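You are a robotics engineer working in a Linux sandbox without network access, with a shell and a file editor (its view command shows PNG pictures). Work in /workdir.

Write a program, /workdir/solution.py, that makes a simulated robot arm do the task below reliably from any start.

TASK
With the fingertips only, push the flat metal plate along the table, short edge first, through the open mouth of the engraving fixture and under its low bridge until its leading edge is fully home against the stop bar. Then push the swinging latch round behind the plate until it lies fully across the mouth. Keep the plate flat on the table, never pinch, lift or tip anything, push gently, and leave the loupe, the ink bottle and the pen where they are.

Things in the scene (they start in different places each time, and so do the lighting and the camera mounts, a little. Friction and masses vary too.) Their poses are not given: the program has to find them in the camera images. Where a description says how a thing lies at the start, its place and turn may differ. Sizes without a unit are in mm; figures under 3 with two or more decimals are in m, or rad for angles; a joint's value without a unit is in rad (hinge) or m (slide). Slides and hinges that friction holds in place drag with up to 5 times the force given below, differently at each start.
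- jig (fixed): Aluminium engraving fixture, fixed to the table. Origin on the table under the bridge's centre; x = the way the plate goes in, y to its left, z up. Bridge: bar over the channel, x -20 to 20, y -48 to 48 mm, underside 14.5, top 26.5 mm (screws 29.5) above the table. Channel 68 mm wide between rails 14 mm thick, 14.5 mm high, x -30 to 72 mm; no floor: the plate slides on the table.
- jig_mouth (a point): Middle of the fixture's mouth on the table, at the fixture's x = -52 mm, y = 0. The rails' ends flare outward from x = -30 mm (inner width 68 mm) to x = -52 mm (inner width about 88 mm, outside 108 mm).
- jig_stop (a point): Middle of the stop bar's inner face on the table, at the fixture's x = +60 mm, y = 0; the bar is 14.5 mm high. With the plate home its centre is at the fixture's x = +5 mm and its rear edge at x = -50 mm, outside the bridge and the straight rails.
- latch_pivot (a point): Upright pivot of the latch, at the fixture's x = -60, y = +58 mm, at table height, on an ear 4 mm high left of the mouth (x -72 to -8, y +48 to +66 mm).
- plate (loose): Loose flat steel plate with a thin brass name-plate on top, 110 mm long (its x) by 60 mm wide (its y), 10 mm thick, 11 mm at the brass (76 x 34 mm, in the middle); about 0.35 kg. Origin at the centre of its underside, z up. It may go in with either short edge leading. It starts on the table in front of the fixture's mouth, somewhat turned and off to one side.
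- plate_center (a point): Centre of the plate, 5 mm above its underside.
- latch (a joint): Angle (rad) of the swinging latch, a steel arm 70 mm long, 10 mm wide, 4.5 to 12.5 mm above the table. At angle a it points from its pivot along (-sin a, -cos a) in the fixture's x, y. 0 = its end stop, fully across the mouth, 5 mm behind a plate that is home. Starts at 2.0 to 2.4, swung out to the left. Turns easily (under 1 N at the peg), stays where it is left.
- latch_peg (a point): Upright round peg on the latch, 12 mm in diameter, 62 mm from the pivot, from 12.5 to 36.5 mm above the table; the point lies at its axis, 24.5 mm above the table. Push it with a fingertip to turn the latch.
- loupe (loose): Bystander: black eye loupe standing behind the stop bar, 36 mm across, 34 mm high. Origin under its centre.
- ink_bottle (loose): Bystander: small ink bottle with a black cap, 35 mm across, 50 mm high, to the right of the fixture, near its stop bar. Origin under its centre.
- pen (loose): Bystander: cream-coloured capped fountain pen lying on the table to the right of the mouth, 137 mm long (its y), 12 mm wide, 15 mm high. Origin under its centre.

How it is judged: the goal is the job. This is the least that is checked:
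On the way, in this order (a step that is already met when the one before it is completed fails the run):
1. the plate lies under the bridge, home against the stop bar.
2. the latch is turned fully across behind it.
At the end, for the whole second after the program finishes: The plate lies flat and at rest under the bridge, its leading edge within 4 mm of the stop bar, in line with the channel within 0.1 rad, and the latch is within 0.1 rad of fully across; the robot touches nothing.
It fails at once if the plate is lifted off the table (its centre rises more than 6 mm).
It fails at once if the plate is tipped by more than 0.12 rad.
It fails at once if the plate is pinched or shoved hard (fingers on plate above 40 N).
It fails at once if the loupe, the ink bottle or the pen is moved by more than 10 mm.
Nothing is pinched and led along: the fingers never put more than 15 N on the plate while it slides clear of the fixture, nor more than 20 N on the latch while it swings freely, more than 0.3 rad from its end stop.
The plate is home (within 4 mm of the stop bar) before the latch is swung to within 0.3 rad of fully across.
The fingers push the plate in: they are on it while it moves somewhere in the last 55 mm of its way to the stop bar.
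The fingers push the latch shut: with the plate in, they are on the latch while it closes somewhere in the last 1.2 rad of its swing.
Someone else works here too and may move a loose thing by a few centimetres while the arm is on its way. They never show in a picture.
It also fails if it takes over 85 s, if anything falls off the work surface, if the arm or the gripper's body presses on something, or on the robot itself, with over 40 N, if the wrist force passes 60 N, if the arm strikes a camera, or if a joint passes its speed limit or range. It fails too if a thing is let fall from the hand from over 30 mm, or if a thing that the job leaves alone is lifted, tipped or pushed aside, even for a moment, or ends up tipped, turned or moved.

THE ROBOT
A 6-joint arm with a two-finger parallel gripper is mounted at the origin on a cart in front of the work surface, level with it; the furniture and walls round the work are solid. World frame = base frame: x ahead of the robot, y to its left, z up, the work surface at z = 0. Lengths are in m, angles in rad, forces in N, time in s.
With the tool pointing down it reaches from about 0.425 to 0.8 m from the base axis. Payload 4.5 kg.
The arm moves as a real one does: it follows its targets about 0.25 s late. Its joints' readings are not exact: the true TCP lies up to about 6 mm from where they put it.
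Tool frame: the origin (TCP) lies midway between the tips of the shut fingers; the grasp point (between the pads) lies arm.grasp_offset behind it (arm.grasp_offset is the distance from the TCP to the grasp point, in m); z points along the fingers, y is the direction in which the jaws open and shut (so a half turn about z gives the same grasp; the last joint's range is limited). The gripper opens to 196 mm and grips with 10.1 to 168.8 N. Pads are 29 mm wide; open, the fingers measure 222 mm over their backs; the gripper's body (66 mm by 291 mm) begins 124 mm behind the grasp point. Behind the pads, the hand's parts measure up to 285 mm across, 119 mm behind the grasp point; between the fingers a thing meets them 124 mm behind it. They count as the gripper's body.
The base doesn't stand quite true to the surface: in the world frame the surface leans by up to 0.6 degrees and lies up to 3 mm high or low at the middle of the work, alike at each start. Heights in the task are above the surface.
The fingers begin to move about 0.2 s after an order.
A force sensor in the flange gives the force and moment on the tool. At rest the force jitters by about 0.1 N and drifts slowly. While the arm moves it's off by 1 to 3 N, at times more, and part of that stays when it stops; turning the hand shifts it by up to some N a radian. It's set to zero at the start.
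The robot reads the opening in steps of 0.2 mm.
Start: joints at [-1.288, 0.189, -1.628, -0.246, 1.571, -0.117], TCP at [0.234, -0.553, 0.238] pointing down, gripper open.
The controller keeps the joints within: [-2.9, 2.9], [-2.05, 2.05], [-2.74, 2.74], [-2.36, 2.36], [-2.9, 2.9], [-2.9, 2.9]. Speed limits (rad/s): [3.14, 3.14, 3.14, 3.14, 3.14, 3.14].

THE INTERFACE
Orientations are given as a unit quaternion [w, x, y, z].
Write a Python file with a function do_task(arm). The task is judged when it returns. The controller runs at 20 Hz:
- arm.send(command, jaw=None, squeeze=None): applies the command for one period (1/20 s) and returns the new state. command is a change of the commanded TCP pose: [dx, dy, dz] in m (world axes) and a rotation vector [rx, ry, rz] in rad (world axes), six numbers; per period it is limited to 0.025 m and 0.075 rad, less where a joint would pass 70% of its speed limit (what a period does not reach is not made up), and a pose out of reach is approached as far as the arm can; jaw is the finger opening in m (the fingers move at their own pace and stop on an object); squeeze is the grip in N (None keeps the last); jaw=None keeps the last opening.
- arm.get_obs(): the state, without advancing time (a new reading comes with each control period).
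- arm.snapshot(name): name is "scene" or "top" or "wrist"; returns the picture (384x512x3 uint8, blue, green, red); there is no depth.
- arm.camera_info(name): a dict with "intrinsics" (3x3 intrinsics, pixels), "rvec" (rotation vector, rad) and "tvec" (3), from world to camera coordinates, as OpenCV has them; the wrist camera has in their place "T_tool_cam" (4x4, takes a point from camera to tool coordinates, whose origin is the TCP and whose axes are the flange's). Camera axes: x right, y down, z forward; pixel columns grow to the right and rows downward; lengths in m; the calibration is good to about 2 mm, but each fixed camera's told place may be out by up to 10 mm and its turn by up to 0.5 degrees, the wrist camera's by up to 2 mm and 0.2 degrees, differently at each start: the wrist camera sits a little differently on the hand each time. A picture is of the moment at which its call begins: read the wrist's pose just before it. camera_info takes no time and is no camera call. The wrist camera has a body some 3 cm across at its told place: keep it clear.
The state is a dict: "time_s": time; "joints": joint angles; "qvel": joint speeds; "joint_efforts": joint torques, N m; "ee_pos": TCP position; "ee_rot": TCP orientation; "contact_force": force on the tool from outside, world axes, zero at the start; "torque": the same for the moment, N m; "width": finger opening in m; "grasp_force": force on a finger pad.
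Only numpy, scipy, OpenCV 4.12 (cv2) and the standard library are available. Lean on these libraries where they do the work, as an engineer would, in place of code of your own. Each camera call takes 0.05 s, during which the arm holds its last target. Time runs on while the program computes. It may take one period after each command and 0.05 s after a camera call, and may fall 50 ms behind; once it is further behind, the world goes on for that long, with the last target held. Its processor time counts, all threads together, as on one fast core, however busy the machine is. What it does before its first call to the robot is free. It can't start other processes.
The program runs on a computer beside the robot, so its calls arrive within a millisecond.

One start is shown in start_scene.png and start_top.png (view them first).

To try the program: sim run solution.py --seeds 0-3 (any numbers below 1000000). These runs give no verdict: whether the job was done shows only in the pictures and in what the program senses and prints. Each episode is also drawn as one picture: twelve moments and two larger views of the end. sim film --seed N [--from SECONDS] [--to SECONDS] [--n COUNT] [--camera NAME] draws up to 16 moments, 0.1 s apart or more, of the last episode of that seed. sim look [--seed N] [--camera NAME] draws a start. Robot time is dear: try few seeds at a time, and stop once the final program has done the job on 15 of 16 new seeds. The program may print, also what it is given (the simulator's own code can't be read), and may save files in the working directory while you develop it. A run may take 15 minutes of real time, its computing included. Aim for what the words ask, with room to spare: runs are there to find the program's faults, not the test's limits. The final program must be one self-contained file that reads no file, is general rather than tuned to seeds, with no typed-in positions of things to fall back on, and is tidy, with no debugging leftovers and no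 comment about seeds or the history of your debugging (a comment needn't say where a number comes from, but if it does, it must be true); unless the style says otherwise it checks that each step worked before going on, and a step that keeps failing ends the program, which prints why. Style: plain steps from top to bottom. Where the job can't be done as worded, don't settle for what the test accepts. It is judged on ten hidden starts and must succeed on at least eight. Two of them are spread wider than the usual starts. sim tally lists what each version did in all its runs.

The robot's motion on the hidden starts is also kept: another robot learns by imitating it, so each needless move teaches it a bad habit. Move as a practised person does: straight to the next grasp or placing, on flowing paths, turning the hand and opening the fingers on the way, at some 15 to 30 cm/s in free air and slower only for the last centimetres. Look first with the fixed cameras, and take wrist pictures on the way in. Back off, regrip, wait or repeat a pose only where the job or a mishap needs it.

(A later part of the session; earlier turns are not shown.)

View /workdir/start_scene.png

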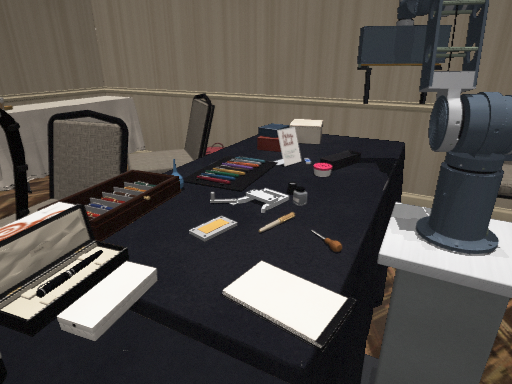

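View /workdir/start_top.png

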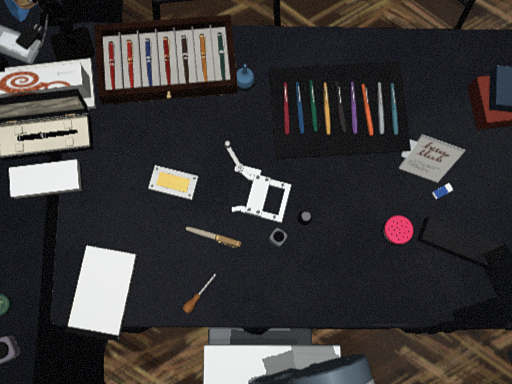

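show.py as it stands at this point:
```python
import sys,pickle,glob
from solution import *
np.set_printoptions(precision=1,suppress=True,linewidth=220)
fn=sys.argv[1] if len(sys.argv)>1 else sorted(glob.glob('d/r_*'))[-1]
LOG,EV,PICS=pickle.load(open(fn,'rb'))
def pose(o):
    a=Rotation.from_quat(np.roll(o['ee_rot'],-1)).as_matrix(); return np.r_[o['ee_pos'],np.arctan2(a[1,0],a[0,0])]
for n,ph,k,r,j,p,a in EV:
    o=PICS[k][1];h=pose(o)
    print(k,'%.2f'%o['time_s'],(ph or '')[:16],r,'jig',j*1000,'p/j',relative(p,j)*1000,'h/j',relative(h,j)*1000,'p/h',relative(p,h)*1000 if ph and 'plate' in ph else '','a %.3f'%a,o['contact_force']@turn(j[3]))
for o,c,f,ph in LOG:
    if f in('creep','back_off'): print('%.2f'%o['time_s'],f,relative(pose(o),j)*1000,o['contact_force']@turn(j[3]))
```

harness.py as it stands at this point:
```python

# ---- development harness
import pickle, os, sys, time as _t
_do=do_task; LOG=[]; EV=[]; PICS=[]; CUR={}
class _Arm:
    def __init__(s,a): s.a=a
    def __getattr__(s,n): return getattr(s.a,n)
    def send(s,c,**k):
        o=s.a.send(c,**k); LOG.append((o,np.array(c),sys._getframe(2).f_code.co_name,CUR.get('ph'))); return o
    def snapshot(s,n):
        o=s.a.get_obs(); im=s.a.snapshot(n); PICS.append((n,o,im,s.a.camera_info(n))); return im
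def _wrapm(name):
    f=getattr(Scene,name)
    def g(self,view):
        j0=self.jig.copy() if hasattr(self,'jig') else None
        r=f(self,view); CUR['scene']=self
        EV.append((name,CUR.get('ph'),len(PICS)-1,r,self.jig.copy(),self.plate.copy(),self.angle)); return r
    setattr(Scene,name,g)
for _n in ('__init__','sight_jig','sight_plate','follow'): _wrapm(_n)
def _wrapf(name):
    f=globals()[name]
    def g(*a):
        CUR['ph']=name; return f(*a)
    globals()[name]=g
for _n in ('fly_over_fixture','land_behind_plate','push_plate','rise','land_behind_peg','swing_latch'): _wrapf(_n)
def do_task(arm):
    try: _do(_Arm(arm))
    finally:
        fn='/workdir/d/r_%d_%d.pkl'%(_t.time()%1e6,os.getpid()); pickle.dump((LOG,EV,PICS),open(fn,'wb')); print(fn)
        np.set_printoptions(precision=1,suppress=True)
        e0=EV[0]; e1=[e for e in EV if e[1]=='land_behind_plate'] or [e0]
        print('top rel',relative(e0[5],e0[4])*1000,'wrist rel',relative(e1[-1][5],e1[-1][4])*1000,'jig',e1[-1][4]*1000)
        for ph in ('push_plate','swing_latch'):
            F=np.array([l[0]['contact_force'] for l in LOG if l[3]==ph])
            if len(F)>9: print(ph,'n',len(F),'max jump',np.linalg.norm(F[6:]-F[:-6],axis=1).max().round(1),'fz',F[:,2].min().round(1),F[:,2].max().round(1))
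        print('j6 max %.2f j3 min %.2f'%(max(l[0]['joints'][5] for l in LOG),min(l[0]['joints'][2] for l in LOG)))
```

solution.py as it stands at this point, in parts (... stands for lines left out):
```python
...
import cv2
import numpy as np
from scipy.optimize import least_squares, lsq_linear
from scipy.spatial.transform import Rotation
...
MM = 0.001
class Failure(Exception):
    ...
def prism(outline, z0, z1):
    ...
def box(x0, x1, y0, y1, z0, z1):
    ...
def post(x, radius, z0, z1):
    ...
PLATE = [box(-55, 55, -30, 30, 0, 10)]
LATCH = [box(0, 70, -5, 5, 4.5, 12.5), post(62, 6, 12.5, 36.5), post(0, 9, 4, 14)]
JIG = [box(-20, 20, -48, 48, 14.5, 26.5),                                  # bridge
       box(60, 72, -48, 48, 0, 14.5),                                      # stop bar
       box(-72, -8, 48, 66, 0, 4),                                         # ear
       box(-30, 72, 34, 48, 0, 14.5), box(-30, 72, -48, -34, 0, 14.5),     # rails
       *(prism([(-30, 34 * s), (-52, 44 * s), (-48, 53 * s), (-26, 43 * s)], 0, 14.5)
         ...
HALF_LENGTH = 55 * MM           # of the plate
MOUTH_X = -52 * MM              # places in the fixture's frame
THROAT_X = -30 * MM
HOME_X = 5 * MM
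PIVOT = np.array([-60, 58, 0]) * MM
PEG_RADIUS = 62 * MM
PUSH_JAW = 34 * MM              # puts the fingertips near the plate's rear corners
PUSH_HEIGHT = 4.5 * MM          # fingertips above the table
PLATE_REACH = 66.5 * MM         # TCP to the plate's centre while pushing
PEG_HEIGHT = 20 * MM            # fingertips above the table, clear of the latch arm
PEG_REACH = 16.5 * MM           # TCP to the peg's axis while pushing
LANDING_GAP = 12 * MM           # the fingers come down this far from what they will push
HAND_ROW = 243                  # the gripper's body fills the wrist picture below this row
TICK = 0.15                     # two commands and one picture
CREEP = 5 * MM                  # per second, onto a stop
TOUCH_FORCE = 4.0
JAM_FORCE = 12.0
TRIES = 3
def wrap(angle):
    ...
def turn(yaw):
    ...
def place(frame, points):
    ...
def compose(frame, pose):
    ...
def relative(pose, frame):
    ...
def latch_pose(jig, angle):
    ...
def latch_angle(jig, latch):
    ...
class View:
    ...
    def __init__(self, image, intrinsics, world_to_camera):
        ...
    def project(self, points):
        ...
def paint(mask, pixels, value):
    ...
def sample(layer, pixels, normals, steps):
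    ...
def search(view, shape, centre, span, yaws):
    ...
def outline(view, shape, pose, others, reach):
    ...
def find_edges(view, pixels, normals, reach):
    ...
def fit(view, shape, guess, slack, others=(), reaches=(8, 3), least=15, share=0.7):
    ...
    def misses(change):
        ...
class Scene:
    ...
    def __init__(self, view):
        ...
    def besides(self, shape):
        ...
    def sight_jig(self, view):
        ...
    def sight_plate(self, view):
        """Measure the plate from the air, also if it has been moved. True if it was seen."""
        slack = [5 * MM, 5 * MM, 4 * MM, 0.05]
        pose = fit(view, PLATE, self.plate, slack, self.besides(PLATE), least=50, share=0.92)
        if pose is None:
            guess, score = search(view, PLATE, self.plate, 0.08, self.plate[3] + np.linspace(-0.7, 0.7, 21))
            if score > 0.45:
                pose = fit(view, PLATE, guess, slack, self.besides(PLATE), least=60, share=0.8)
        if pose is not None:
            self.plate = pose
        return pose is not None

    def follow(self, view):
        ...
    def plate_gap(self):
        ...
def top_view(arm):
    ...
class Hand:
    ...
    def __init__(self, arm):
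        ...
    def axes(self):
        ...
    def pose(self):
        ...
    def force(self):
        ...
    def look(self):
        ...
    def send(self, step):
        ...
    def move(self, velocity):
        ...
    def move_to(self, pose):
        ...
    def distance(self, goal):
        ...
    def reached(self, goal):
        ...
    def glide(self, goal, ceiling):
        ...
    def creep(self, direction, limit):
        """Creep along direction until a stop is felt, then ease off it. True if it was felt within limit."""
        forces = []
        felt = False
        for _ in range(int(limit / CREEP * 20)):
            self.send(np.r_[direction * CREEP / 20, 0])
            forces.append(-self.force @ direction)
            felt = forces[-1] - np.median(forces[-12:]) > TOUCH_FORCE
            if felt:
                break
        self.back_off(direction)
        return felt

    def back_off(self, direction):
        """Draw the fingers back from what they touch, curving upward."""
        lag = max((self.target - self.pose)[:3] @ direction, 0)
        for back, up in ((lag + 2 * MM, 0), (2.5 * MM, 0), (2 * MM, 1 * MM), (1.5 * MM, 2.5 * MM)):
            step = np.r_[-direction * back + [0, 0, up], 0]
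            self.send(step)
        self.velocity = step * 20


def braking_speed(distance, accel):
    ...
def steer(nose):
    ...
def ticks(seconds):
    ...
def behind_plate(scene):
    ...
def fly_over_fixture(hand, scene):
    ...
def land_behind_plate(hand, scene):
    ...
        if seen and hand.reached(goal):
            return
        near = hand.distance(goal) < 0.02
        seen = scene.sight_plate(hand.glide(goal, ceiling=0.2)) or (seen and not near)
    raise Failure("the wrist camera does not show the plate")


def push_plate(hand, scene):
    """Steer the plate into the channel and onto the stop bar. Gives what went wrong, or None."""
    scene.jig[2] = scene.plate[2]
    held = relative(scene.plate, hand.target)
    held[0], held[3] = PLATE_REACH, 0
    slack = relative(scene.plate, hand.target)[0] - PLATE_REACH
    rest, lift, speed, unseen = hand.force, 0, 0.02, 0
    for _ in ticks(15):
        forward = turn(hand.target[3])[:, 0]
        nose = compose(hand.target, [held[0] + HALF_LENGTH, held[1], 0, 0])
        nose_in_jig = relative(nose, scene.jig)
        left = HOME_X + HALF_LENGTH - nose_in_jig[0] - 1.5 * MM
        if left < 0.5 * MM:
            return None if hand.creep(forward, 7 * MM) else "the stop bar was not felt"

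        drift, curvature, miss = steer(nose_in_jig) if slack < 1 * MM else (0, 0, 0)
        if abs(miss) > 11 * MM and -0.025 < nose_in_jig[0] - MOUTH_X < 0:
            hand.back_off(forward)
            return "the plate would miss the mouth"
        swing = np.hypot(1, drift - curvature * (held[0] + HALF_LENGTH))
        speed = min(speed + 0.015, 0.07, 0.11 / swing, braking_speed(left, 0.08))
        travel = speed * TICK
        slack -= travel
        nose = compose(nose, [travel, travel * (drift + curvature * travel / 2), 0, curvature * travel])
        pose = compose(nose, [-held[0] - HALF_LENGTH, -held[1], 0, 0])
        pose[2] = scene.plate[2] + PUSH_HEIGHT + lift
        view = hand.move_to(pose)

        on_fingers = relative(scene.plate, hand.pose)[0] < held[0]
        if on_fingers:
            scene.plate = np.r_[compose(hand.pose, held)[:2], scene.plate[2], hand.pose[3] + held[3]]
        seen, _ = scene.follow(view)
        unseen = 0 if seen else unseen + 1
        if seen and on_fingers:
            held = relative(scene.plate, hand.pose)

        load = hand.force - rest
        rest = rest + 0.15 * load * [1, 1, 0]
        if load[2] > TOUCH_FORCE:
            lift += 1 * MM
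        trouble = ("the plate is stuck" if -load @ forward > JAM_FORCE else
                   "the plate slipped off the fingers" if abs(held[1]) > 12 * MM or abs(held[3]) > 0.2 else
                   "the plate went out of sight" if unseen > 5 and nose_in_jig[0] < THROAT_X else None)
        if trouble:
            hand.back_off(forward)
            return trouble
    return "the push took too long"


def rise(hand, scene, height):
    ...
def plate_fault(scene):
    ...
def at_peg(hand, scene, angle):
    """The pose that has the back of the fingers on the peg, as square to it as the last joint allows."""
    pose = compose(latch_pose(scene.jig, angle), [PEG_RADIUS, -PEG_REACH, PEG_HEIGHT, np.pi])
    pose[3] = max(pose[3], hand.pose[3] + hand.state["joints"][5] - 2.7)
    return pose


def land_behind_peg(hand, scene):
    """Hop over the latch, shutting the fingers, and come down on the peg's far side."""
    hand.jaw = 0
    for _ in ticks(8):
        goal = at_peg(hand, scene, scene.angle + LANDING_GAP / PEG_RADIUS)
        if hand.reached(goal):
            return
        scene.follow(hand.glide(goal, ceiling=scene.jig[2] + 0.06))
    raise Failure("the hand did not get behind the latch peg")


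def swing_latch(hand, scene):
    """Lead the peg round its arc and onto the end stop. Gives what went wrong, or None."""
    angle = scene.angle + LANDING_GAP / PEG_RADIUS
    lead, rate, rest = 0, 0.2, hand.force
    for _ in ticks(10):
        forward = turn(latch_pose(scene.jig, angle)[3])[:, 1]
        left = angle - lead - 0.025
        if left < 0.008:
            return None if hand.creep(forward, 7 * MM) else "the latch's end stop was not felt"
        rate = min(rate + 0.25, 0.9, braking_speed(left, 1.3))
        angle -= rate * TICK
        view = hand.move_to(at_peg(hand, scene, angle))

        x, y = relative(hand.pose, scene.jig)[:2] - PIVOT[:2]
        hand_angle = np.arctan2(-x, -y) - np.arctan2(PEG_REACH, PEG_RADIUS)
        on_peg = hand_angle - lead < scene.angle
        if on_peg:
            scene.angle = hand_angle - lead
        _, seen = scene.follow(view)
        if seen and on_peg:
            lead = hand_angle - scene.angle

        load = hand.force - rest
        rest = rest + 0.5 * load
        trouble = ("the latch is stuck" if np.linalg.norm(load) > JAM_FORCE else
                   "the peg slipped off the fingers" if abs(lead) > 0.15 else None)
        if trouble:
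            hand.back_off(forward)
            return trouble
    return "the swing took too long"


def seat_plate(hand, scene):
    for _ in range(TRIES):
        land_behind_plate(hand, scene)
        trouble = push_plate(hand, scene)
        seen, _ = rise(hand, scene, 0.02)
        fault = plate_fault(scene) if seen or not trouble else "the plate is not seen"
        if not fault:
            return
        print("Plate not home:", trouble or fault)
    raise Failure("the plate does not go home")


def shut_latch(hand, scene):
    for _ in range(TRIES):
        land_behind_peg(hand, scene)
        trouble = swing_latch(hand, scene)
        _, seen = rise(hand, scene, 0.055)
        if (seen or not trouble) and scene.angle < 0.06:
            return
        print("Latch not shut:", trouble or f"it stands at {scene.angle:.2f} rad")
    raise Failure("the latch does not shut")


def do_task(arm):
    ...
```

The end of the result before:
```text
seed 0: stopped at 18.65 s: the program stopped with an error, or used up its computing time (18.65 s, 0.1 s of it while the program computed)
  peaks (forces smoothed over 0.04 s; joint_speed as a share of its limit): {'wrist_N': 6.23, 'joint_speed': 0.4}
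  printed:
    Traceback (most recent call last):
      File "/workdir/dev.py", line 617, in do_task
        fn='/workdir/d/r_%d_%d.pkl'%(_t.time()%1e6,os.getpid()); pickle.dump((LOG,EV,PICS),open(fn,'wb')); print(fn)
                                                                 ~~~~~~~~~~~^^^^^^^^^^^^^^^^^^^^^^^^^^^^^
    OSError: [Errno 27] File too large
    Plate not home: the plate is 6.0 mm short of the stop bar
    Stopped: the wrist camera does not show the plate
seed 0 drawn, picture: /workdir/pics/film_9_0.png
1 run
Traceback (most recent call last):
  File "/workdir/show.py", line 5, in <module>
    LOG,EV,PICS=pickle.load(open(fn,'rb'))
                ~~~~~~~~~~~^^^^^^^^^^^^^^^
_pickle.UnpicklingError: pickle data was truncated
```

```bash
cd /workdir; ls -la d/r_*; sed -i "s/PICS.append((n,o,im,s.a.camera_info(n)))/PICS.append((n,o,im,s.a.camera_info(n)))/; s/pickle.dump((LOG,EV,PICS),open(fn,'wb'))/pickle.dump((LOG,EV,[(n,o,cv2.imencode('.png',cv2.cvtColor(im if n=='top' else im[:256],cv2.COLOR_BGR2GRAY))[1] if k<170 else None,i) for k,(n,o,im,i) in enumerate(PICS)]),open(fn,'wb'))/" harness.py; rm d/r_*
```

View /workdir/pics/film_9_0.png

```text
-rw-r--r-- 1 agent agent 67108864 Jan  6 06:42 d/r_217736_1523.pkl
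```

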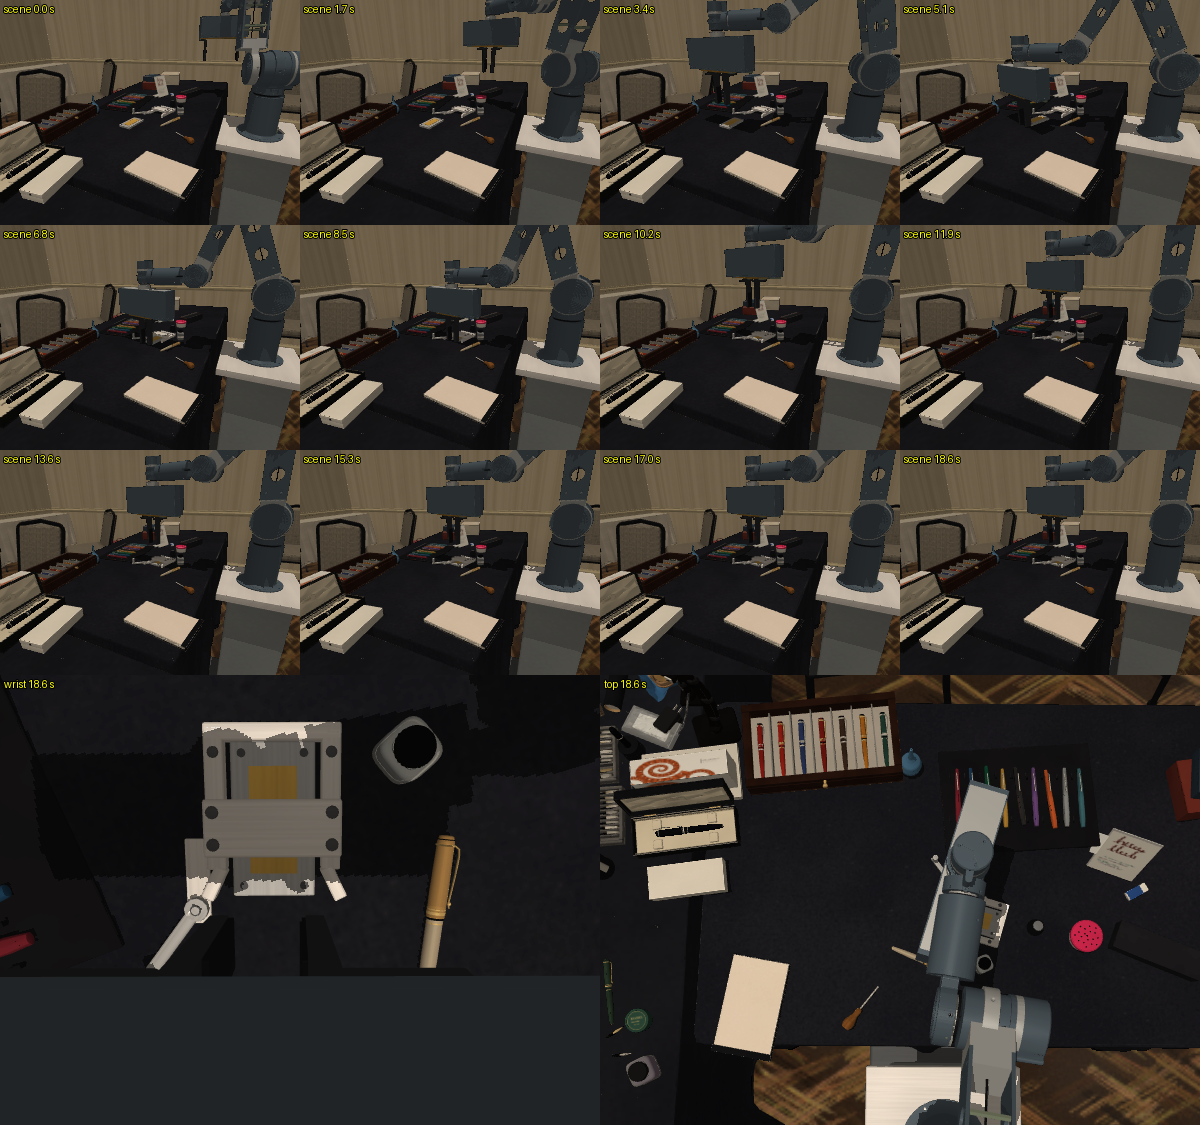

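```bash
cd /workdir; python3 - <<'E'
s=open('solution.py').read()
def rep(a,b):
    global s
    assert s.count(a)==1,a
    s=s.replace(a,b)
rep('''until a stop is felt, then ease off it. True if it was felt within limit."""
        forces = []
        felt = False
        for _ in range(int(limit / CREEP * 20)):
            self.send(np.r_[direction * CREEP / 20, 0])
            forces.append(-self.force @ direction)
            felt = forces[-1] - np.median(forces[-12:]) > TOUCH_FORCE
            if felt:
                break
        self.back_off(direction)
        return felt
''','''until a stop is felt. False if there is none within limit."""
        forces = []
        for _ in range(int(limit / CREEP * 20)):
            self.send(np.r_[direction * CREEP / 20, 0])
            forces.append(-self.force @ direction)
            if forces[-1] - np.median(forces[-12:]) > TOUCH_FORCE:
                return True
        return False
''')
rep('''    def back_off(self, direction):
        """Draw the fingers back from what they touch, curving upward."""
''','''    def back_off(self, direction):
        """Draw the fingers back from what they were pushing along direction, curving upward."""
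''')
rep('''            return None if hand.creep(forward, 7 * MM) else "the stop bar was not felt"
''','''            felt = hand.creep(forward, 7 * MM)
            scene.plate = carried(hand, scene, held)
            return None if felt else "the stop bar was not felt"
''')
rep('''            hand.back_off(forward)
            return "the plate would''','''            return "the plate would''')
rep('''            scene.plate = np.r_[compose(hand.pose, held)[:2], scene.plate[2], hand.pose[3] + held[3]]
''','''            scene.plate = carried(hand, scene, held)
''')
rep('''def push_plate(''','''def carried(hand, scene, held):
    """Where the plate is if it lies against the fingers as it last did."""
    pose = compose(hand.pose, held)
    pose[2] = scene.plate[2]
    return pose


def push_plate(''')
rep('''        trouble = ("the plate is stuck" if -load @ forward > JAM_FORCE else
                   "the plate slipped off the fingers" if abs(held[1]) > 12 * MM or abs(held[3]) > 0.2 else
                   "the plate went out of sight" if unseen > 5 and nose_in_jig[0] < THROAT_X else None)
        if trouble:
            hand.back_off(forward)
            return trouble
''','''        if -load @ forward > JAM_FORCE:
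            return "the plate is stuck"
        if abs(held[1]) > 12 * MM or abs(held[3]) > 0.2:
            return "the plate slipped off the fingers"
        if unseen > 5 and nose_in_jig[0] < THROAT_X:
            return "the plate went out of sight"
''')
rep('''            return None if hand.creep(forward, 7 * MM) else "the latch's end stop was not felt"
''','''            felt = hand.creep(forward, 7 * MM)
            scene.angle = arc_angle(hand, scene) - lead
            return None if felt else "the latch's end stop was not felt"
''')
rep('''        x, y = relative(hand.pose, scene.jig)[:2] - PIVOT[:2]
        hand_angle = np.arctan2(-x, -y) - np.arctan2(PEG_REACH, PEG_RADIUS)
        on_peg = hand_angle - lead < scene.angle
        if on_peg:
            scene.angle = hand_angle - lead
''','''        on_peg = arc_angle(hand, scene) - lead < scene.angle
        if on_peg:
            scene.angle = arc_angle(hand, scene) - lead
''')
rep("lead = hand_angle - scene.angle","lead = arc_angle(hand, scene) - scene.angle")
rep('''def land_behind_peg(''','''def arc_angle(hand, scene):
    """The latch angle at which the peg would just touch the fingers."""
    x, y = relative(hand.pose, scene.jig)[:2] - PIVOT[:2]
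    return np.arctan2(-x, -y) - np.arctan2(PEG_REACH, PEG_RADIUS)


def land_behind_peg(''')
rep('''        trouble = ("the latch is stuck" if np.linalg.norm(load) > JAM_FORCE else
                   "the peg slipped off the fingers" if abs(lead) > 0.15 else None)
        if trouble:
            hand.back_off(forward)
            return trouble
''','''        if np.linalg.norm(load) > JAM_FORCE:
            return "the latch is stuck"
        if abs(lead) > 0.15:
            return "the peg slipped off the fingers"
''')
rep('''        seen, _ = rise(hand, scene, 0.02)
''','''        hand.back_off(turn(hand.target[3])[:, 0])
        seen, _ = rise(hand, scene, 0.02)
''')
rep('''        _, seen = rise(hand, scene, 0.055)
''','''        hand.back_off(turn(latch_pose(scene.jig, scene.angle)[3])[:, 1])
        _, seen = rise(hand, scene, 0.055)
''')
rep('''        slack = [5 * MM, 5 * MM, 4 * MM, 0.05]
''','''        if self.plate_gap() < 0.11:
            return self.follow(view)[0]
        slack = [5 * MM, 5 * MM, 4 * MM, 0.05]
''')
open('solution.py','w').write(s)
E
cat solution.py harness.py > dev.py; sim run dev.py --seeds 0; python3 show.py
```

```text
seed 0: ran (15.83 s, 0.23 s of it while the program computed)
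  peaks (forces smoothed over 0.04 s; joint_speed as a share of its limit): {'wrist_N': 7.33, 'joint_speed': 0.4}
  printed:
    Done: plate -0.3 mm from the stop bar, latch at -0.008 rad.
    /workdir/d/r_217801_1587.pkl
    top rel [-198.9   16.7    0.   120. ] wrist rel [-197.6   13.8   -0.2  139. ] jig [  466.7   -58.3     7.7 -1868.4]
    push_plate n 67 max jump 5.4 fz -3.1 1.3
    swing_latch n 60 max jump 7.1 fz -4.5 3.1
    j6 max 2.57 j3 min -2.37
seed 0 drawn, picture: /workdir/pics/film_10_0.png
1 run
0 0.00  None jig [  467.5   -62.5     0.  -1861.6] p/j [-198.9   16.7    0.   120. ] h/j [536.3 -83.8 238.  690.6] p/h  a 2.280 [0. 0. 0.]
1 0.24 fly_over_fixture False jig [  467.5   -62.5     0.  -1861.6] p/j [-198.9   16.7    0.   120. ] h/j [536.  -83.8 237.8 688.2] p/h  a 2.280 [ 1.4 -0.6  0.9]
2 0.39 fly_over_fixture False jig [  467.5   -62.5     0.  -1861.6] p/j [-198.9   16.7    0.   120. ] h/j [528.2 -82.9 230.1 641.7] p/h  a 2.280 [ 2.9 -1.5  1.9]
3 0.54 fly_over_fixture False jig [  467.5   -62.5     0.  -1861.6] p/j [-198.9   16.7    0.   120. ] h/j [506.9 -80.2 216.8 543.1] p/h  a 2.280 [ 2.8 -0.3 -2.9]
4 0.69 fly_over_fixture False jig [  467.5   -62.5     0.  -1861.6] p/j [-198.9   16.7    0.   120. ] h/j [473.9 -76.1 207.3 417.1] p/h  a 2.280 [ 1.3  0.  -0.9]
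5 0.84 fly_over_fixture False jig [  467.5   -62.5     0.  -1861.6] p/j [-198.9   16.7    0.   120. ] h/j [435.  -71.3 203.2 291.4] p/h  a 2.280 [ 2.8  3.1 -0.7]
6 0.99 fly_over_fixture False jig [  467.5   -62.5     0.  -1861.6] p/j [-198.9   16.7    0.   120. ] h/j [394.2 -66.4 201.7 197.3] p/h  a 2.280 [ 0.8  3.7 -1.4]
7 1.14 fly_over_fixture False jig [  467.5   -62.5     0.  -1861.6] p/j [-198.9   16.7    0.   120. ] h/j [353.  -61.4 201.5 149. ] p/h  a 2.280 [ 0.8  4.2 -0.3]
8 1.29 fly_over_fixture False jig [  467.5   -62.5     0.  -1861.6] p/j [-198.9   16.7    0.   120. ] h/j [311.4 -56.4 201.3 129.8] p/h  a 2.280 [ 3.2  2.8 -0.4]
9 1.44 fly_over_fixture False jig [  467.5   -62.5     0.  -1861.6] p/j [-198.9   16.7    0.   120. ] h/j [269.7 -51.7 201.2 123.1] p/h  a 2.280 [ 3.1  5.2 -0.5]
10 1.59 fly_over_fixture False jig [  467.5   -62.5     0.  -1861.6] p/j [-198.9   16.7    0.   120. ] h/j [228.1 -46.9 201.  120.8] p/h  a 2.280 [0.5 3.4 0.3]
11 1.74 fly_over_fixture False jig [  467.5   -62.5     0.  -1861.6] p/j [-198.9   16.7    0.   120. ] h/j [186.4 -42.2 200.9 120.1] p/h  a 2.280 [ 0.9  5.2 -0.3]
12 1.89 fly_over_fixture False jig [  467.5   -62.5     0.  -1861.6] p/j [-198.9   16.7    0.   120. ] h/j [144.8 -37.5 200.9 119.9] p/h  a 2.280 [ 0.9  5.9 -0. ]
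13 2.04 fly_over_fixture False jig [  467.5   -62.5     0.  -1861.6] p/j [-198.9   16.7    0.   120. ] h/j [103.2 -33.1 200.8 119.8] p/h  a 2.280 [ 0.8  5.5 -0.6]
14 2.19 fly_over_fixture True jig [  466.8   -60.      8.3 -1868.1] p/j [-196.8   16.8   -8.3  126.5] h/j [ 63.9 -27.4 192.2 126.4] p/h  a 2.280 [ 2.   3.5 -0.5]
15 2.34 fly_over_fixture True jig [  466.6   -59.9     9.1 -1868.5] p/j [-196.8   17.1   -9.1  126.9] h/j [ 22.5 -22.7 191.5 126.7] p/h  a 2.280 [ 0.4  4.8 -1. ]
16 2.49 fly_over_fixture True jig [  466.7   -59.3     8.3 -1868.3] p/j [-196.2   17.2   -8.3  126.7] h/j [-18.4 -18.2 192.4 126.5] p/h  a 2.280 [ 2.3  3.1 -1.7]
17 2.64 fly_over_fixture True jig [  466.7   -59.      7.4 -1866.6] p/j [-195.9   17.6   -7.4  125. ] h/j [-59.7 -13.6 193.4 124.8] p/h  a 2.280 [ 1.7  4.7 -0.3]
18 2.79 fly_over_fixture True jig [  466.7   -58.3     7.7 -1868.4] p/j [-195.3   17.4   -7.7  126.8] h/j [-100.7   -9.   191.1  126.6] p/h  a 2.280 [ 1.1  4.7 -0.3]
19 2.94 land_behind_plat False jig [  466.7   -58.3     7.7 -1868.4] p/j [-195.3   17.4   -7.7  126.8] h/j [-142.4   -4.4  181.4  126.6] p/h [ -49.7   28.2 -189.1    0.2] a 2.280 [0.1 5.4 0.7]
20 3.09 land_behind_plat True jig [  466.7   -58.3     7.7 -1868.4] p/j [-198.6   15.6   -4.8  140.9] h/j [-182.9   -0.   164.5  126.7] p/h [ -13.6   17.5 -169.3   14.2] a 2.280 [-1.4  3.7  1. ]
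21 3.24 land_behind_plat True jig [  466.7   -58.3     7.7 -1868.4] p/j [-198.1   14.9    1.   138.6] h/j [-217.9    3.4  142.5  127.1] p/h [  21.2    8.9 -141.5   11.5] a 2.280 [0.9 5.4 0.7]
22 3.39 land_behind_plat True jig [  466.7   -58.3     7.7 -1868.4] p/j [-198.2   14.4    2.9  138.6] h/j [-245.1    4.8  117.7  132.7] p/h [  47.8    3.3 -114.8    5.9] a 2.280 [0.8 3.4 0.5]
23 3.54 land_behind_plat True jig [  466.7   -58.3     7.7 -1868.4] p/j [-197.9   14.4    0.5  138.5] h/j [-262.9    5.7   92.2  136.5] p/h [ 65.5  -0.3 -91.7   2. ] a 2.280 [-0.   5.1 -1.9]
24 3.69 land_behind_plat True jig [  466.7   -58.3     7.7 -1868.4] p/j [-197.9   14.1   -0.4  139.4] h/j [-271.1    5.3   65.3  137.9] p/h [ 73.7  -1.3 -65.7   1.5] a 2.280 [ 1.1  4.1 -0.3]
25 3.84 land_behind_plat True jig [  466.7   -58.3     7.7 -1868.4] p/j [-197.9   13.9   -0.2  139.3] h/j [-274.1    4.9   40.3  138.2] p/h [ 76.7  -1.5 -40.5   1.2] a 2.280 [ 0.3  4.6 -0.5]
26 3.99 land_behind_plat True jig [  466.7   -58.3     7.7 -1868.4] p/j [-197.6   13.8   -0.2  139. ] h/j [-274.8    4.3   21.3  138.5] p/h [ 77.7  -1.2 -21.5   0.5] a 2.280 [-0.3  3.6 -0.4]
27 4.14 push_plate (True, False) jig [  466.7   -58.3     7.5 -1868.4] p/j [-197.7   13.6   -0.   138.6] h/j [-275.     3.8   11.5  138.8] p/h [ 77.9  -1.  -11.5  -0.1] a 2.280 [ 1.6  5.1 -1.1]
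28 4.29 push_plate (True, False) jig [  466.7   -58.3     7.5 -1868.4] p/j [-197.6   13.6   -0.   138.8] h/j [-273.     3.6    7.4  139.4] p/h [76.  -0.6 -7.4 -0.6] a 2.280 [-0.1  4.3 -0.8]
29 4.44 push_plate (True, False) jig [  466.7   -58.3     7.5 -1868.4] p/j [-197.6   13.7   -0.   138.7] h/j [-267.4    4.5    5.5  137. ] p/h [70.4 -0.5 -5.5  1.7] a 2.280 [ 0.3  3.9 -1. ]
30 4.59 push_plate (True, False) jig [  466.7   -58.3     7.5 -1868.4] p/j [-193.6   13.9   -0.1   87.9] h/j [-259.7   10.1    5.2   88.2] p/h [66.2 -2.  -5.3 -0.3] a 2.280 [ 0.1  4.3 -1. ]
31 4.74 push_plate (True, False) jig [  466.7   -58.3     7.5 -1868.4] p/j [-184.3   17.2   -0.2   17.8] h/j [-250.5   18.1    5.2   16.2] p/h [66.2 -1.9 -5.4  1.5] a 2.280 [ 1.2  5.8 -0.8]
32 4.89 push_plate (True, False) jig [  466.7   -58.3     7.5 -1868.4] p/j [-174.3   19.4   -0.3  -46.6] h/j [-240.3   24.5    4.9  -48.1] p/h [66.1 -2.  -5.2  1.6] a 2.280 [-0.   6.4  0.9]
33 5.04 push_plate (True, True) jig [  466.7   -58.3     7.5 -1868.4] p/j [-163.7   19.5   -0.5  -94.8] h/j [-229.4   27.8    4.2  -96.4] p/h [66.1 -2.  -4.7  1.7] a 2.190 [ 1.3  6.9 -0.3]
34 5.19 push_plate (True, True) jig [  466.7   -58.3     7.5 -1868.4] p/j [-153.2   18.7   -0.6 -126.9] h/j [-218.6   29.1    4.2 -128.6] p/h [66.1 -2.  -4.8  1.7] a 2.195 [ 3.1  6.4 -0.8]
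35 5.34 push_plate (True, True) jig [  466.7   -58.3     7.5 -1868.4] p/j [-142.9   17.2   -0.7 -145.2] h/j [-208.1   28.8    4.4 -146.9] p/h [66.1 -1.9 -5.1  1.7] a 2.204 [ 0.9  6.5 -0.9]
36 5.49 push_plate (True, True) jig [  466.7   -58.3     7.5 -1868.4] p/j [-132.7   14.9   -0.8 -148.7] h/j [-197.8   26.7    4.4 -150.4] p/h [66.2 -1.9 -5.2  1.7] a 2.209 [ 1.9  7.2 -0.5]
37 5.64 push_plate (True, True) jig [  466.7   -58.3     7.5 -1868.4] p/j [-122.5   12.1   -0.9 -138.8] h/j [-187.8   23.3    4.4 -140.4] p/h [66.2 -1.9 -5.3  1.6] a 2.210 [ 1.4  6.1 -1. ]
38 5.79 push_plate (True, True) jig [  466.7   -58.3     7.5 -1868.4] p/j [-112.5    8.9   -1.  -115.1] h/j [-177.9   18.5    4.4 -116. ] p/h [66.1 -2.  -5.4  0.9] a 2.212 [1.5 7.5 0.2]
39 5.94 push_plate (True, True) jig [  465.8   -57.      7.5 -1870. ] p/j [-101.2    6.7   -1.1  -76.1] h/j [-166.9   13.7    4.4  -76.6] p/h [66.  -2.  -5.5  0.5] a 2.220 [0.4 7.5 0.3]
40 6.09 push_plate (True, True) jig [  465.9   -56.5     7.4 -1871.2] p/j [-90.4   4.   -1.2 -36.3] h/j [-156.3    8.4    4.3  -37.2] p/h [66.  -1.9 -5.5  0.9] a 2.223 [-0.6  6.  -0.6]
41 6.24 push_plate (True, True) jig [  465.8   -56.7     7.3 -1872.2] p/j [-80.2   2.1  -1.1 -18.3] h/j [-146.2    5.2    4.3  -18.7] p/h [66.1 -1.9 -5.4  0.4] a 2.221 [0.6 5.  0.1]
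42 6.39 push_plate (True, True) jig [  465.7   -57.1     7.1 -1872.4] p/j [-69.8   0.8  -0.9  -2.1] h/j [-136.1    2.9    4.3   -3.4] p/h [66.3 -1.9 -5.2  1.3] a 2.220 [0.6 5.6 0.2]
43 6.54 push_plate (True, True) jig [  465.6   -57.6     6.8 -1873.2] p/j [-59.9   0.5  -0.7  -2.2] h/j [-126.2    2.6    4.4   -3.1] p/h [66.3 -1.9 -5.1  0.9] a 2.217 [1.  5.2 0.3]
44 6.69 push_plate (True, True) jig [  465.6   -57.8     6.6 -1873.8] p/j [-49.5   0.2  -0.4   4.2] h/j [-115.8    1.9    4.6    2.8] p/h [66.3 -1.9 -5.   1.3] a 2.215 [-0.9  6.6  0.5]
45 6.84 push_plate (True, True) jig [  465.6   -57.9     6.4 -1873.9] p/j [-39.1   0.3  -0.2   0.8] h/j [-105.4    2.2    4.8   -1.3] p/h [66.4 -1.9 -5.   2.1] a 2.216 [ 0.2  6.1 -0.1]
46 6.99 push_plate (True, True) jig [  465.6   -58.1     6.2 -1873.3] p/j [-29.1   0.   -0.1   1.9] h/j [-95.2   1.8   4.9   1.6] p/h [66.1 -1.9 -5.1  0.2] a 2.215 [0.3 5.5 0. ]
47 7.14 push_plate (True, True) jig [  465.7   -58.2     6.1 -1872.5] p/j [-19.8   0.1  -0.1  -0.9] h/j [-85.9   2.    5.1  -1.7] p/h [66.1 -1.9 -5.2  0.8] a 2.216 [-0.2  5.1  1. ]
48 7.29 push_plate (True, True) jig [  465.8   -58.3     6.  -1871.8] p/j [-11.8   0.1  -0.2  -1.1] h/j [-77.9   2.1   5.1  -1.7] p/h [66.1 -1.9 -5.3  0.6] a 2.218 [ 1.   5.2 -0.6]
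49 7.44 push_plate (True, True) jig [  465.8   -58.4     5.9 -1871.1] p/j [-5.5  0.1 -0.2 -0.9] h/j [-71.7   2.1   5.1  -1.3] p/h [66.2 -1.9 -5.3  0.4] a 2.221 [ 0.3  5.3 -0.3]
50 7.59 push_plate (True, False) jig [  465.8   -58.5     5.8 -1870.7] p/j [-1.   0.1 -0.1 -0.3] h/j [-67.2   2.    5.1  -1.3] p/h [66.2 -1.9 -5.2  1. ] a 2.221 [-0.   5.8 -0.1]
51 8.69 rise (True, False) jig [  465.8   -58.6     5.7 -1870.6] p/j [ 5.3  0.  -0.   2.3] h/j [-63.    1.5   6.1  -1.4] p/h  a 2.221 [ 1.5  5.2 -2.1]
52 8.84 land_behind_peg (True, False) jig [  465.9   -58.6     5.7 -1870.7] p/j [ 5.2 -0.   0.   2.6] h/j [-66.1   2.1  16.8  -3.8] p/h  a 2.221 [ 1.2  4.  -1.9]
53 8.99 land_behind_peg (True, False) jig [  466.2   -58.5     5.7 -1870.3] p/j [ 5.3 -0.   0.1  1.7] h/j [-68.2   8.3  33.6 -49.5] p/h  a 2.221 [3.  3.9 1.4]
54 9.14 land_behind_peg (True, False) jig [  466.7   -58.5     5.7 -1868.8] p/j [ 5.2 -0.1  0.1  0.1] h/j [ -71.4   25.5   48.2 -149.5] p/h  a 2.221 [2.2 5.5 1.2]
55 9.29 land_behind_peg (True, False) jig [  467.3   -58.6     5.6 -1868.2] p/j [ 5.1 -0.   0.1  1.3] h/j [ -76.1   52.    57.1 -276.9] p/h  a 2.221 [ 3.1  8.2 -1.2]
56 9.44 land_behind_peg (True, False) jig [  467.6   -58.7     5.5 -1868.4] p/j [5.1 0.  0.3 0.2] h/j [ -80.8   78.    60.5 -414.1] p/h  a 2.221 [2.9 7.6 1.7]
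57 9.59 land_behind_peg (True, True) jig [  468.    -58.7     5.5 -1868.9] p/j [4.8 0.1 0.3 0.5] h/j [ -84.4   97.6   61.5 -553.8] p/h  a 2.213 [ 4.7 11.3  0.9]
58 9.74 land_behind_peg (True, True) jig [  468.4   -58.7     5.5 -1869. ] p/j [4.9 0.1 0.3 1.3] h/j [ -86.3  108.3   60.4 -681.1] p/h  a 2.219 [5.7 9.9 1.5]
59 9.89 land_behind_peg (True, True) jig [  468.4   -58.9     5.5 -1868.6] p/j [4.8 0.2 0.3 1. ] h/j [ -87.5  112.5   50.9 -768.8] p/h  a 2.217 [ 7.7  7.2 -0.2]
60 10.04 land_behind_peg (True, True) jig [  468.5   -58.9     5.5 -1868.1] p/j [5.  0.1 0.3 0.9] h/j [ -87.9  115.1   37.7 -814.2] p/h  a 2.217 [ 6.   8.9 -1.1]
61 10.19 swing_latch (True, True) jig [  468.4   -58.9     5.5 -1867.7] p/j [ 5.   0.2  0.3 -0.1] h/j [ -88.2  115.3   27.5 -830. ] p/h  a 2.217 [ 6.9  9.1 -0.7]
62 10.34 swing_latch (True, True) jig [  468.3   -58.9     5.5 -1867.4] p/j [ 5.   0.2  0.2 -0.5] h/j [ -90.4  114.6   23.  -802.4] p/h  a 2.217 [ 7.9  9.3 -0.9]
63 10.49 swing_latch (True, True) jig [  468.1   -58.8     5.5 -1867. ] p/j [ 4.9  0.1  0.3 -4.9] h/j [ -94.5  112.4   21.5 -730.5] p/h  a 2.218 [ 7.3  9.9 -0.3]
64 10.64 swing_latch (True, True) jig [  467.8   -58.7     5.5 -1867. ] p/j [ 4.9  0.1  0.2 -5.5] h/j [ -99.8  108.5   20.3 -622.7] p/h  a 2.149 [ 8.7 12.1  1.3]
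65 10.79 swing_latch (True, True) jig [  467.4   -58.3     5.6 -1868.3] p/j [5.  0.4 0.2 1. ] h/j [-105.6  103.2   20.1 -495.7] p/h  a 2.026 [7.3 9.3 1.8]
66 10.94 swing_latch (True, True) jig [  467.    -57.9     5.6 -1870.1] p/j [5.2 0.4 0.1 1.2] h/j [-111.    96.7   20.1 -361.7] p/h  a 1.895 [ 3.8 10.9  0.4]
67 11.09 swing_latch (True, True) jig [  466.6   -57.8     5.5 -1871. ] p/j [5.2 0.4 0.1 2. ] h/j [-115.7   89.5   20.2 -227.4] p/h  a 1.760 [3.7 9.9 0.9]
68 11.24 swing_latch (True, True) jig [  466.2   -58.2     5.4 -1870.5] p/j [4.8 0.1 0.3 1. ] h/j [-119.8   81.7   20.3  -94.5] p/h  a 1.627 [1.2 7.8 1. ]
69 11.39 swing_latch (True, True) jig [  465.8   -58.4     5.2 -1869.1] p/j [ 4.7 -0.   0.4  0. ] h/j [-122.5   73.6   20.5   38. ] p/h  a 1.496 [0.6 7.4 1.2]
70 11.54 swing_latch (True, True) jig [  465.4   -58.5     5.  -1867.8] p/j [ 4.7  0.   0.6 -0.2] h/j [-123.9   65.3   20.6  171.4] p/h  a 1.364 [-0.1  6.9 -0.2]
71 11.69 swing_latch (True, True) jig [  464.9   -58.6     4.9 -1866.8] p/j [ 4.8 -0.1  0.7 -2.6] h/j [-124.    56.8   20.6  306.1] p/h  a 1.228 [-0.1  5.   2.4]
72 11.84 swing_latch (True, True) jig [  464.5   -58.9     4.8 -1866.3] p/j [ 4.9 -0.1  0.8 -3.6] h/j [-123.2   48.1   20.5  441.7] p/h  a 1.093 [-0.3  3.4  1.5]
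73 11.99 swing_latch (True, True) jig [  464.1   -59.2     4.7 -1866.3] p/j [ 4.7 -0.2  0.9 -6.6] h/j [-121.5   39.6   20.5  578.1] p/h  a 0.957 [-0.   3.5 -0. ]
74 12.14 swing_latch (True, True) jig [  463.7   -59.5     4.6 -1867.2] p/j [ 4.9 -0.2  1.  -5.9] h/j [-118.7   31.2   20.4  715.5] p/h  a 0.821 [-0.3  2.8 -0.3]
75 12.29 swing_latch (True, True) jig [  463.4   -60.      4.5 -1868.4] p/j [ 4.8 -0.2  1.1 -5.8] h/j [-114.7   23.5   20.5  852.2] p/h  a 0.687 [-1.8  0.1  0.7]
76 12.44 swing_latch (True, True) jig [  463.1   -60.6     4.5 -1869.8] p/j [4.7 0.1 1.1 0.3] h/j [-109.8   16.4   20.4  988.4] p/h  a 0.552 [-2.2 -2.8  2.2]
77 12.59 swing_latch (True, True) jig [  463.    -61.1     4.6 -1871.1] p/j [4.7 0.1 1.  2.3] h/j [-103.7   10.    20.2 1123.2] p/h  a 0.417 [-1.9 -3.9  1.5]
78 12.74 swing_latch (True, True) jig [  463.    -61.5     4.6 -1871.5] p/j [ 4.8 -0.2  1.  -0.4] h/j [ -97.4    4.9   20.1 1244.3] p/h  a 0.293 [-0.1 -4.6  2.4]
79 12.89 swing_latch (True, True) jig [  462.8   -61.5     4.6 -1873.1] p/j [5.1 0.1 1.  3.5] h/j [ -91.6    1.6   20.  1344.3] p/h  a 0.189 [ 1.1 -5.7  1.3]
80 13.04 swing_latch (True, True) jig [  462.8   -61.7     4.7 -1873.5] p/j [5.2 0.2 0.9 3.9] h/j [ -87.3   -0.6   19.9 1416.4] p/h  a 0.113 [ 1.2 -5.1  2. ]
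81 14.19 rise (True, True) jig [  462.8   -61.9     4.7 -1873.7] p/j [5.2 0.2 0.9 4.9] h/j [ -81.9   -2.8   21.8 1481. ] p/h  a -0.009 [ 3.3 -6.3 -2.1]
82 14.34 rise (True, True) jig [  462.9   -61.9     4.7 -1873.8] p/j [5.3 0.2 0.9 4.6] h/j [ -84.7   -2.5   34.5 1481.4] p/h  a -0.008 [ 3.  -5.9 -0.8]
7.69 creep [-69.1   3.6   6.1   2.1] [-0.3  5.6  0.4]
7.74 creep [-68.4   3.6   6.1   2.2] [-0.4  5.6  0. ]
7.79 creep [-67.8   3.6   6.1   2.2] [-0.7  5.8 -0.1]
7.84 creep [-67.3   3.5   6.1   2.3] [-0.3  6.   0.5]
7.89 creep [-66.9   3.6   6.1   2.3] [-0.4  6.1  0.6]
7.94 creep [-66.6   3.6   6.1   2.4] [-0.3  5.8  0.4]
7.99 creep [-66.3   3.6   6.1   2.4] [0.5 5.6 0.3]
8.04 creep [-65.9   3.6   6.1   2.4] [-0.3  5.7  0.4]
8.09 creep [-65.7   3.5   6.    2.4] [-0.5  5.7  0.7]
8.14 creep [-65.4   3.5   6.    2.4] [-0.1  5.7  0.7]
8.19 creep [-65.1   3.5   6.    2.4] [-0.3  5.8  0.8]
8.24 creep [-64.9   3.5   6.    2.5] [-2.4  5.2  1. ]
8.29 creep [-64.9   3.5   6.1   2.7] [-3.1  5.3  0.6]
8.34 creep [-64.9   3.5   6.1   2.8] [-3.8  5.   1.2]
8.39 creep [-64.9   3.4   6.1   3. ] [-4.6  5.   0.9]
8.44 back_off [-64.8   3.4   6.1   3.1] [-5.4  4.7  0.7]
8.49 back_off [-64.8   3.4   6.1   3.2] [-5.1  5.3  0.5]
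8.54 back_off [-64.9   3.3   6.1   3.5] [-1.4  6.1  0.3]
8.59 back_off [-65.    3.3   6.1   2.8] [ 1.6  5.2 -0.5]
13.14 creep [ -85.4   -1.6   19.9 1447. ] [ 1.9 -5.2  1.2]
13.19 creep [ -84.6   -1.9   19.9 1457.3] [ 0.9 -5.5  1. ]
13.24 creep [ -83.9   -2.1   20.  1464.8] [ 1.7 -5.5 -0.4]
13.29 creep [ -83.3   -2.2   20.  1470.1] [ 2.2 -5.1 -1.1]
13.34 creep [ -82.8   -2.4   20.  1473.8] [ 1.9 -5.6 -0.8]
13.39 creep [ -82.4   -2.5   20.1 1476.3] [ 1.8 -5.1 -1.1]
13.44 creep [ -81.9   -2.5   20.1 1478. ] [ 1.1 -6.5 -1.4]
13.49 creep [ -81.6   -2.6   20.1 1479.2] [ 1.4 -6.7 -1.6]
13.54 creep [ -81.2   -2.6   20.1 1480. ] [ 1.  -6.5 -1.6]
13.59 creep [ -81.    -2.7   20.1 1480.6] [ 1.4 -5.8 -2.1]
13.64 creep [ -80.7   -2.7   20.2 1480.9] [ 1.9 -5.9 -2.4]
13.69 creep [ -80.4   -2.7   20.2 1481.2] [ 1.2 -5.9 -1.7]
13.74 creep [ -80.1   -2.8   20.2 1481.3] [ 1.5 -5.8 -2.1]
13.79 creep [ -79.8   -2.8   20.2 1481.5] [ 1.7 -6.2 -2. ]
13.84 creep [ -79.6   -2.8   20.2 1481.6] [-0.7 -5.8 -3. ]
13.89 creep [ -79.5   -2.8   20.2 1481.9] [-2.6 -5.3 -3.8]
13.94 back_off [ -79.5   -2.8   20.3 1482. ] [-3.1 -5.3 -4.5]
13.99 back_off [ -79.5   -2.8   20.3 1482.1] [-2.9 -4.8 -4.4]
14.04 back_off [ -79.6   -2.8   20.3 1482.5] [-0.1 -5.5 -2.8]
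14.09 back_off [ -79.8   -2.8   20.4 1482. ] [ 3.1 -7.4 -0.4]
```

View /workdir/pics/film_10_0.png

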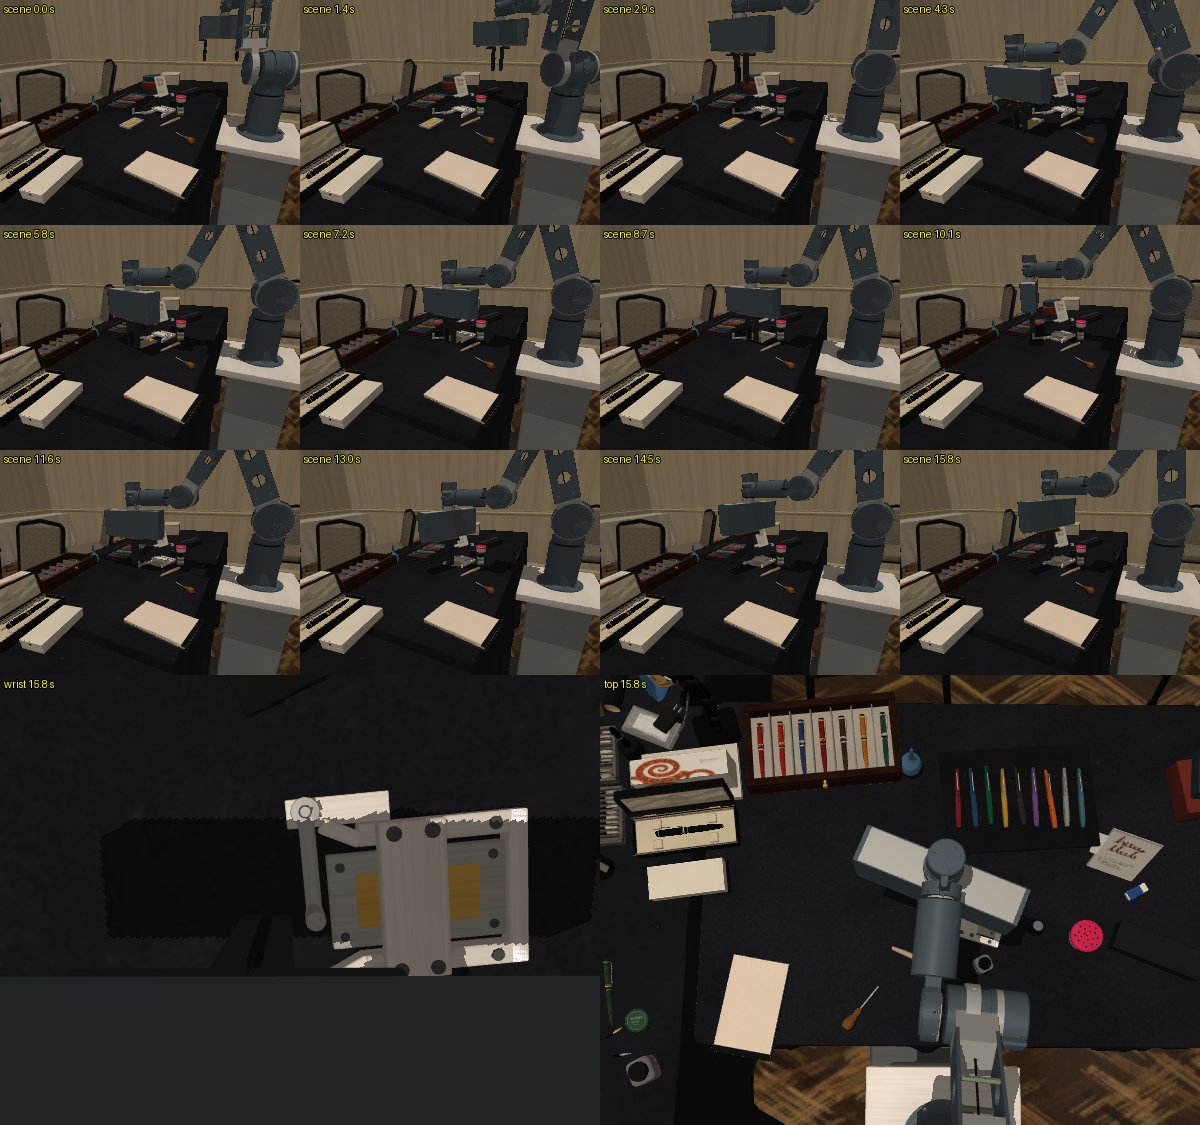

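```bash
cd /workdir; sed -i 's/np.median(forces\[-12:\])/np.median(forces)/' solution.py; cat solution.py harness.py > dev.py; sim run dev.py --seeds 20,33,41,42,43,35 2>&1 | grep -v drawn
```

```text
seed 20: ran (16.23 s, 0.23 s of it while the program computed)
  peaks (forces smoothed over 0.04 s; joint_speed as a share of its limit): {'wrist_N': 7.38, 'joint_speed': 0.33}
  printed:
    Done: plate -0.6 mm from the stop bar, latch at -0.004 rad.
    /workdir/d/r_217857_1638.pkl
    top rel [-213.  -22.    0.  300.] wrist rel [-214.6  -24.2   -1.5  293.4] jig [  473.2    -1.1     7.8 -1668.1]
    push_plate n 69 max jump 5.1 fz -1.6 2.2
    swing_latch n 61 max jump 6.1 fz -4.0 3.0
    j6 max 2.56 j3 min -2.38
seed 33: ran (15.63 s, 0.23 s of it while the program computed)
  peaks (forces smoothed over 0.04 s; joint_speed as a share of its limit): {'wrist_N': 8.33, 'joint_speed': 0.4}
  printed:
    Done: plate -0.2 mm from the stop bar, latch at -0.003 rad.
    /workdir/d/r_217909_1639.pkl
    top rel [-208.8   -5.5    0.     0. ] wrist rel [-207.   -12.1   -3.8   27.2] jig [  430.3   -82.      8.7 -1779. ]
    push_plate n 66 max jump 6.0 fz -2.5 1.2
    swing_latch n 57 max jump 6.7 fz -4.7 3.0
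    j6 max 2.33 j3 min -2.51
seed 41: ran (16.2 s, 0.25 s of it while the program computed)
  peaks (forces smoothed over 0.04 s; joint_speed as a share of its limit): {'wrist_N': 6.71, 'joint_speed': 0.32}
  printed:
    Done: plate -0.2 mm from the stop bar, latch at -0.005 rad.
    /workdir/d/r_217854_1641.pkl
    top rel [-197.8  -10.7    0.    60. ] wrist rel [-197.2  -11.2   -2.1   62. ] jig [  509.7    83.2     9.1 -1545.1]
    push_plate n 67 max jump 6.1 fz -1.7 0.9
    swing_latch n 59 max jump 6.9 fz -3.1 1.7
    j6 max 2.47 j3 min -2.29
seed 42: ran (16.07 s, 0.23 s of it while the program computed)
  peaks (forces smoothed over 0.04 s; joint_speed as a share of its limit): {'wrist_N': 6.58, 'joint_speed': 0.34}
  printed:
    Done: plate -0.7 mm from the stop bar, latch at -0.004 rad.
    /workdir/d/r_217870_1640.pkl
    top rel [-227.7   22.4    0.   180. ] wrist rel [-228.4   16.9   -5.4  174.1] jig [  478.2   -68.2     9.8 -1598.4]
    push_plate n 71 max jump 6.5 fz -2.6 3.3
    swing_latch n 59 max jump 5.3 fz -1.6 2.2
    j6 max 2.19 j3 min -2.39
seed 43: ran (15.42 s, 0.23 s of it while the program computed)
  peaks (forces smoothed over 0.04 s; joint_speed as a share of its limit): {'wrist_N': 8.06, 'joint_speed': 0.36}
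  printed:
    Done: plate 0.1 mm from the stop bar, latch at -0.000 rad.
    /workdir/d/r_217928_1670.pkl
    top rel [-208.3  -15.6    0.  -120. ] wrist rel [-208.5  -18.4   -1.2 -139. ] jig [  475.1  -134.4     6.  -1544.9]
    push_plate n 64 max jump 9.0 fz -1.7 5.0
    swing_latch n 58 max jump 5.5 fz -1.4 2.8
    j6 max 2.14 j3 min -2.51
seed 35: ran (16.98 s, 0.23 s of it while the program computed)
  peaks (forces smoothed over 0.04 s; joint_speed as a share of its limit): {'wrist_N': 6.88, 'joint_speed': 0.33}
  printed:
    Done: plate -0.3 mm from the stop bar, latch at -0.005 rad.
    /workdir/d/r_217893_1678.pkl
    top rel [-227.  -22.    0.  240.] wrist rel [-227.4  -27.2   -1.8  246.5] jig [  501.2    51.5     7.  -1496.9]
    push_plate n 71 max jump 5.4 fz -2.2 2.6
    swing_latch n 63 max jump 6.6 fz -2.5 2.1
    j6 max 2.55 j3 min -2.32
6 run
```

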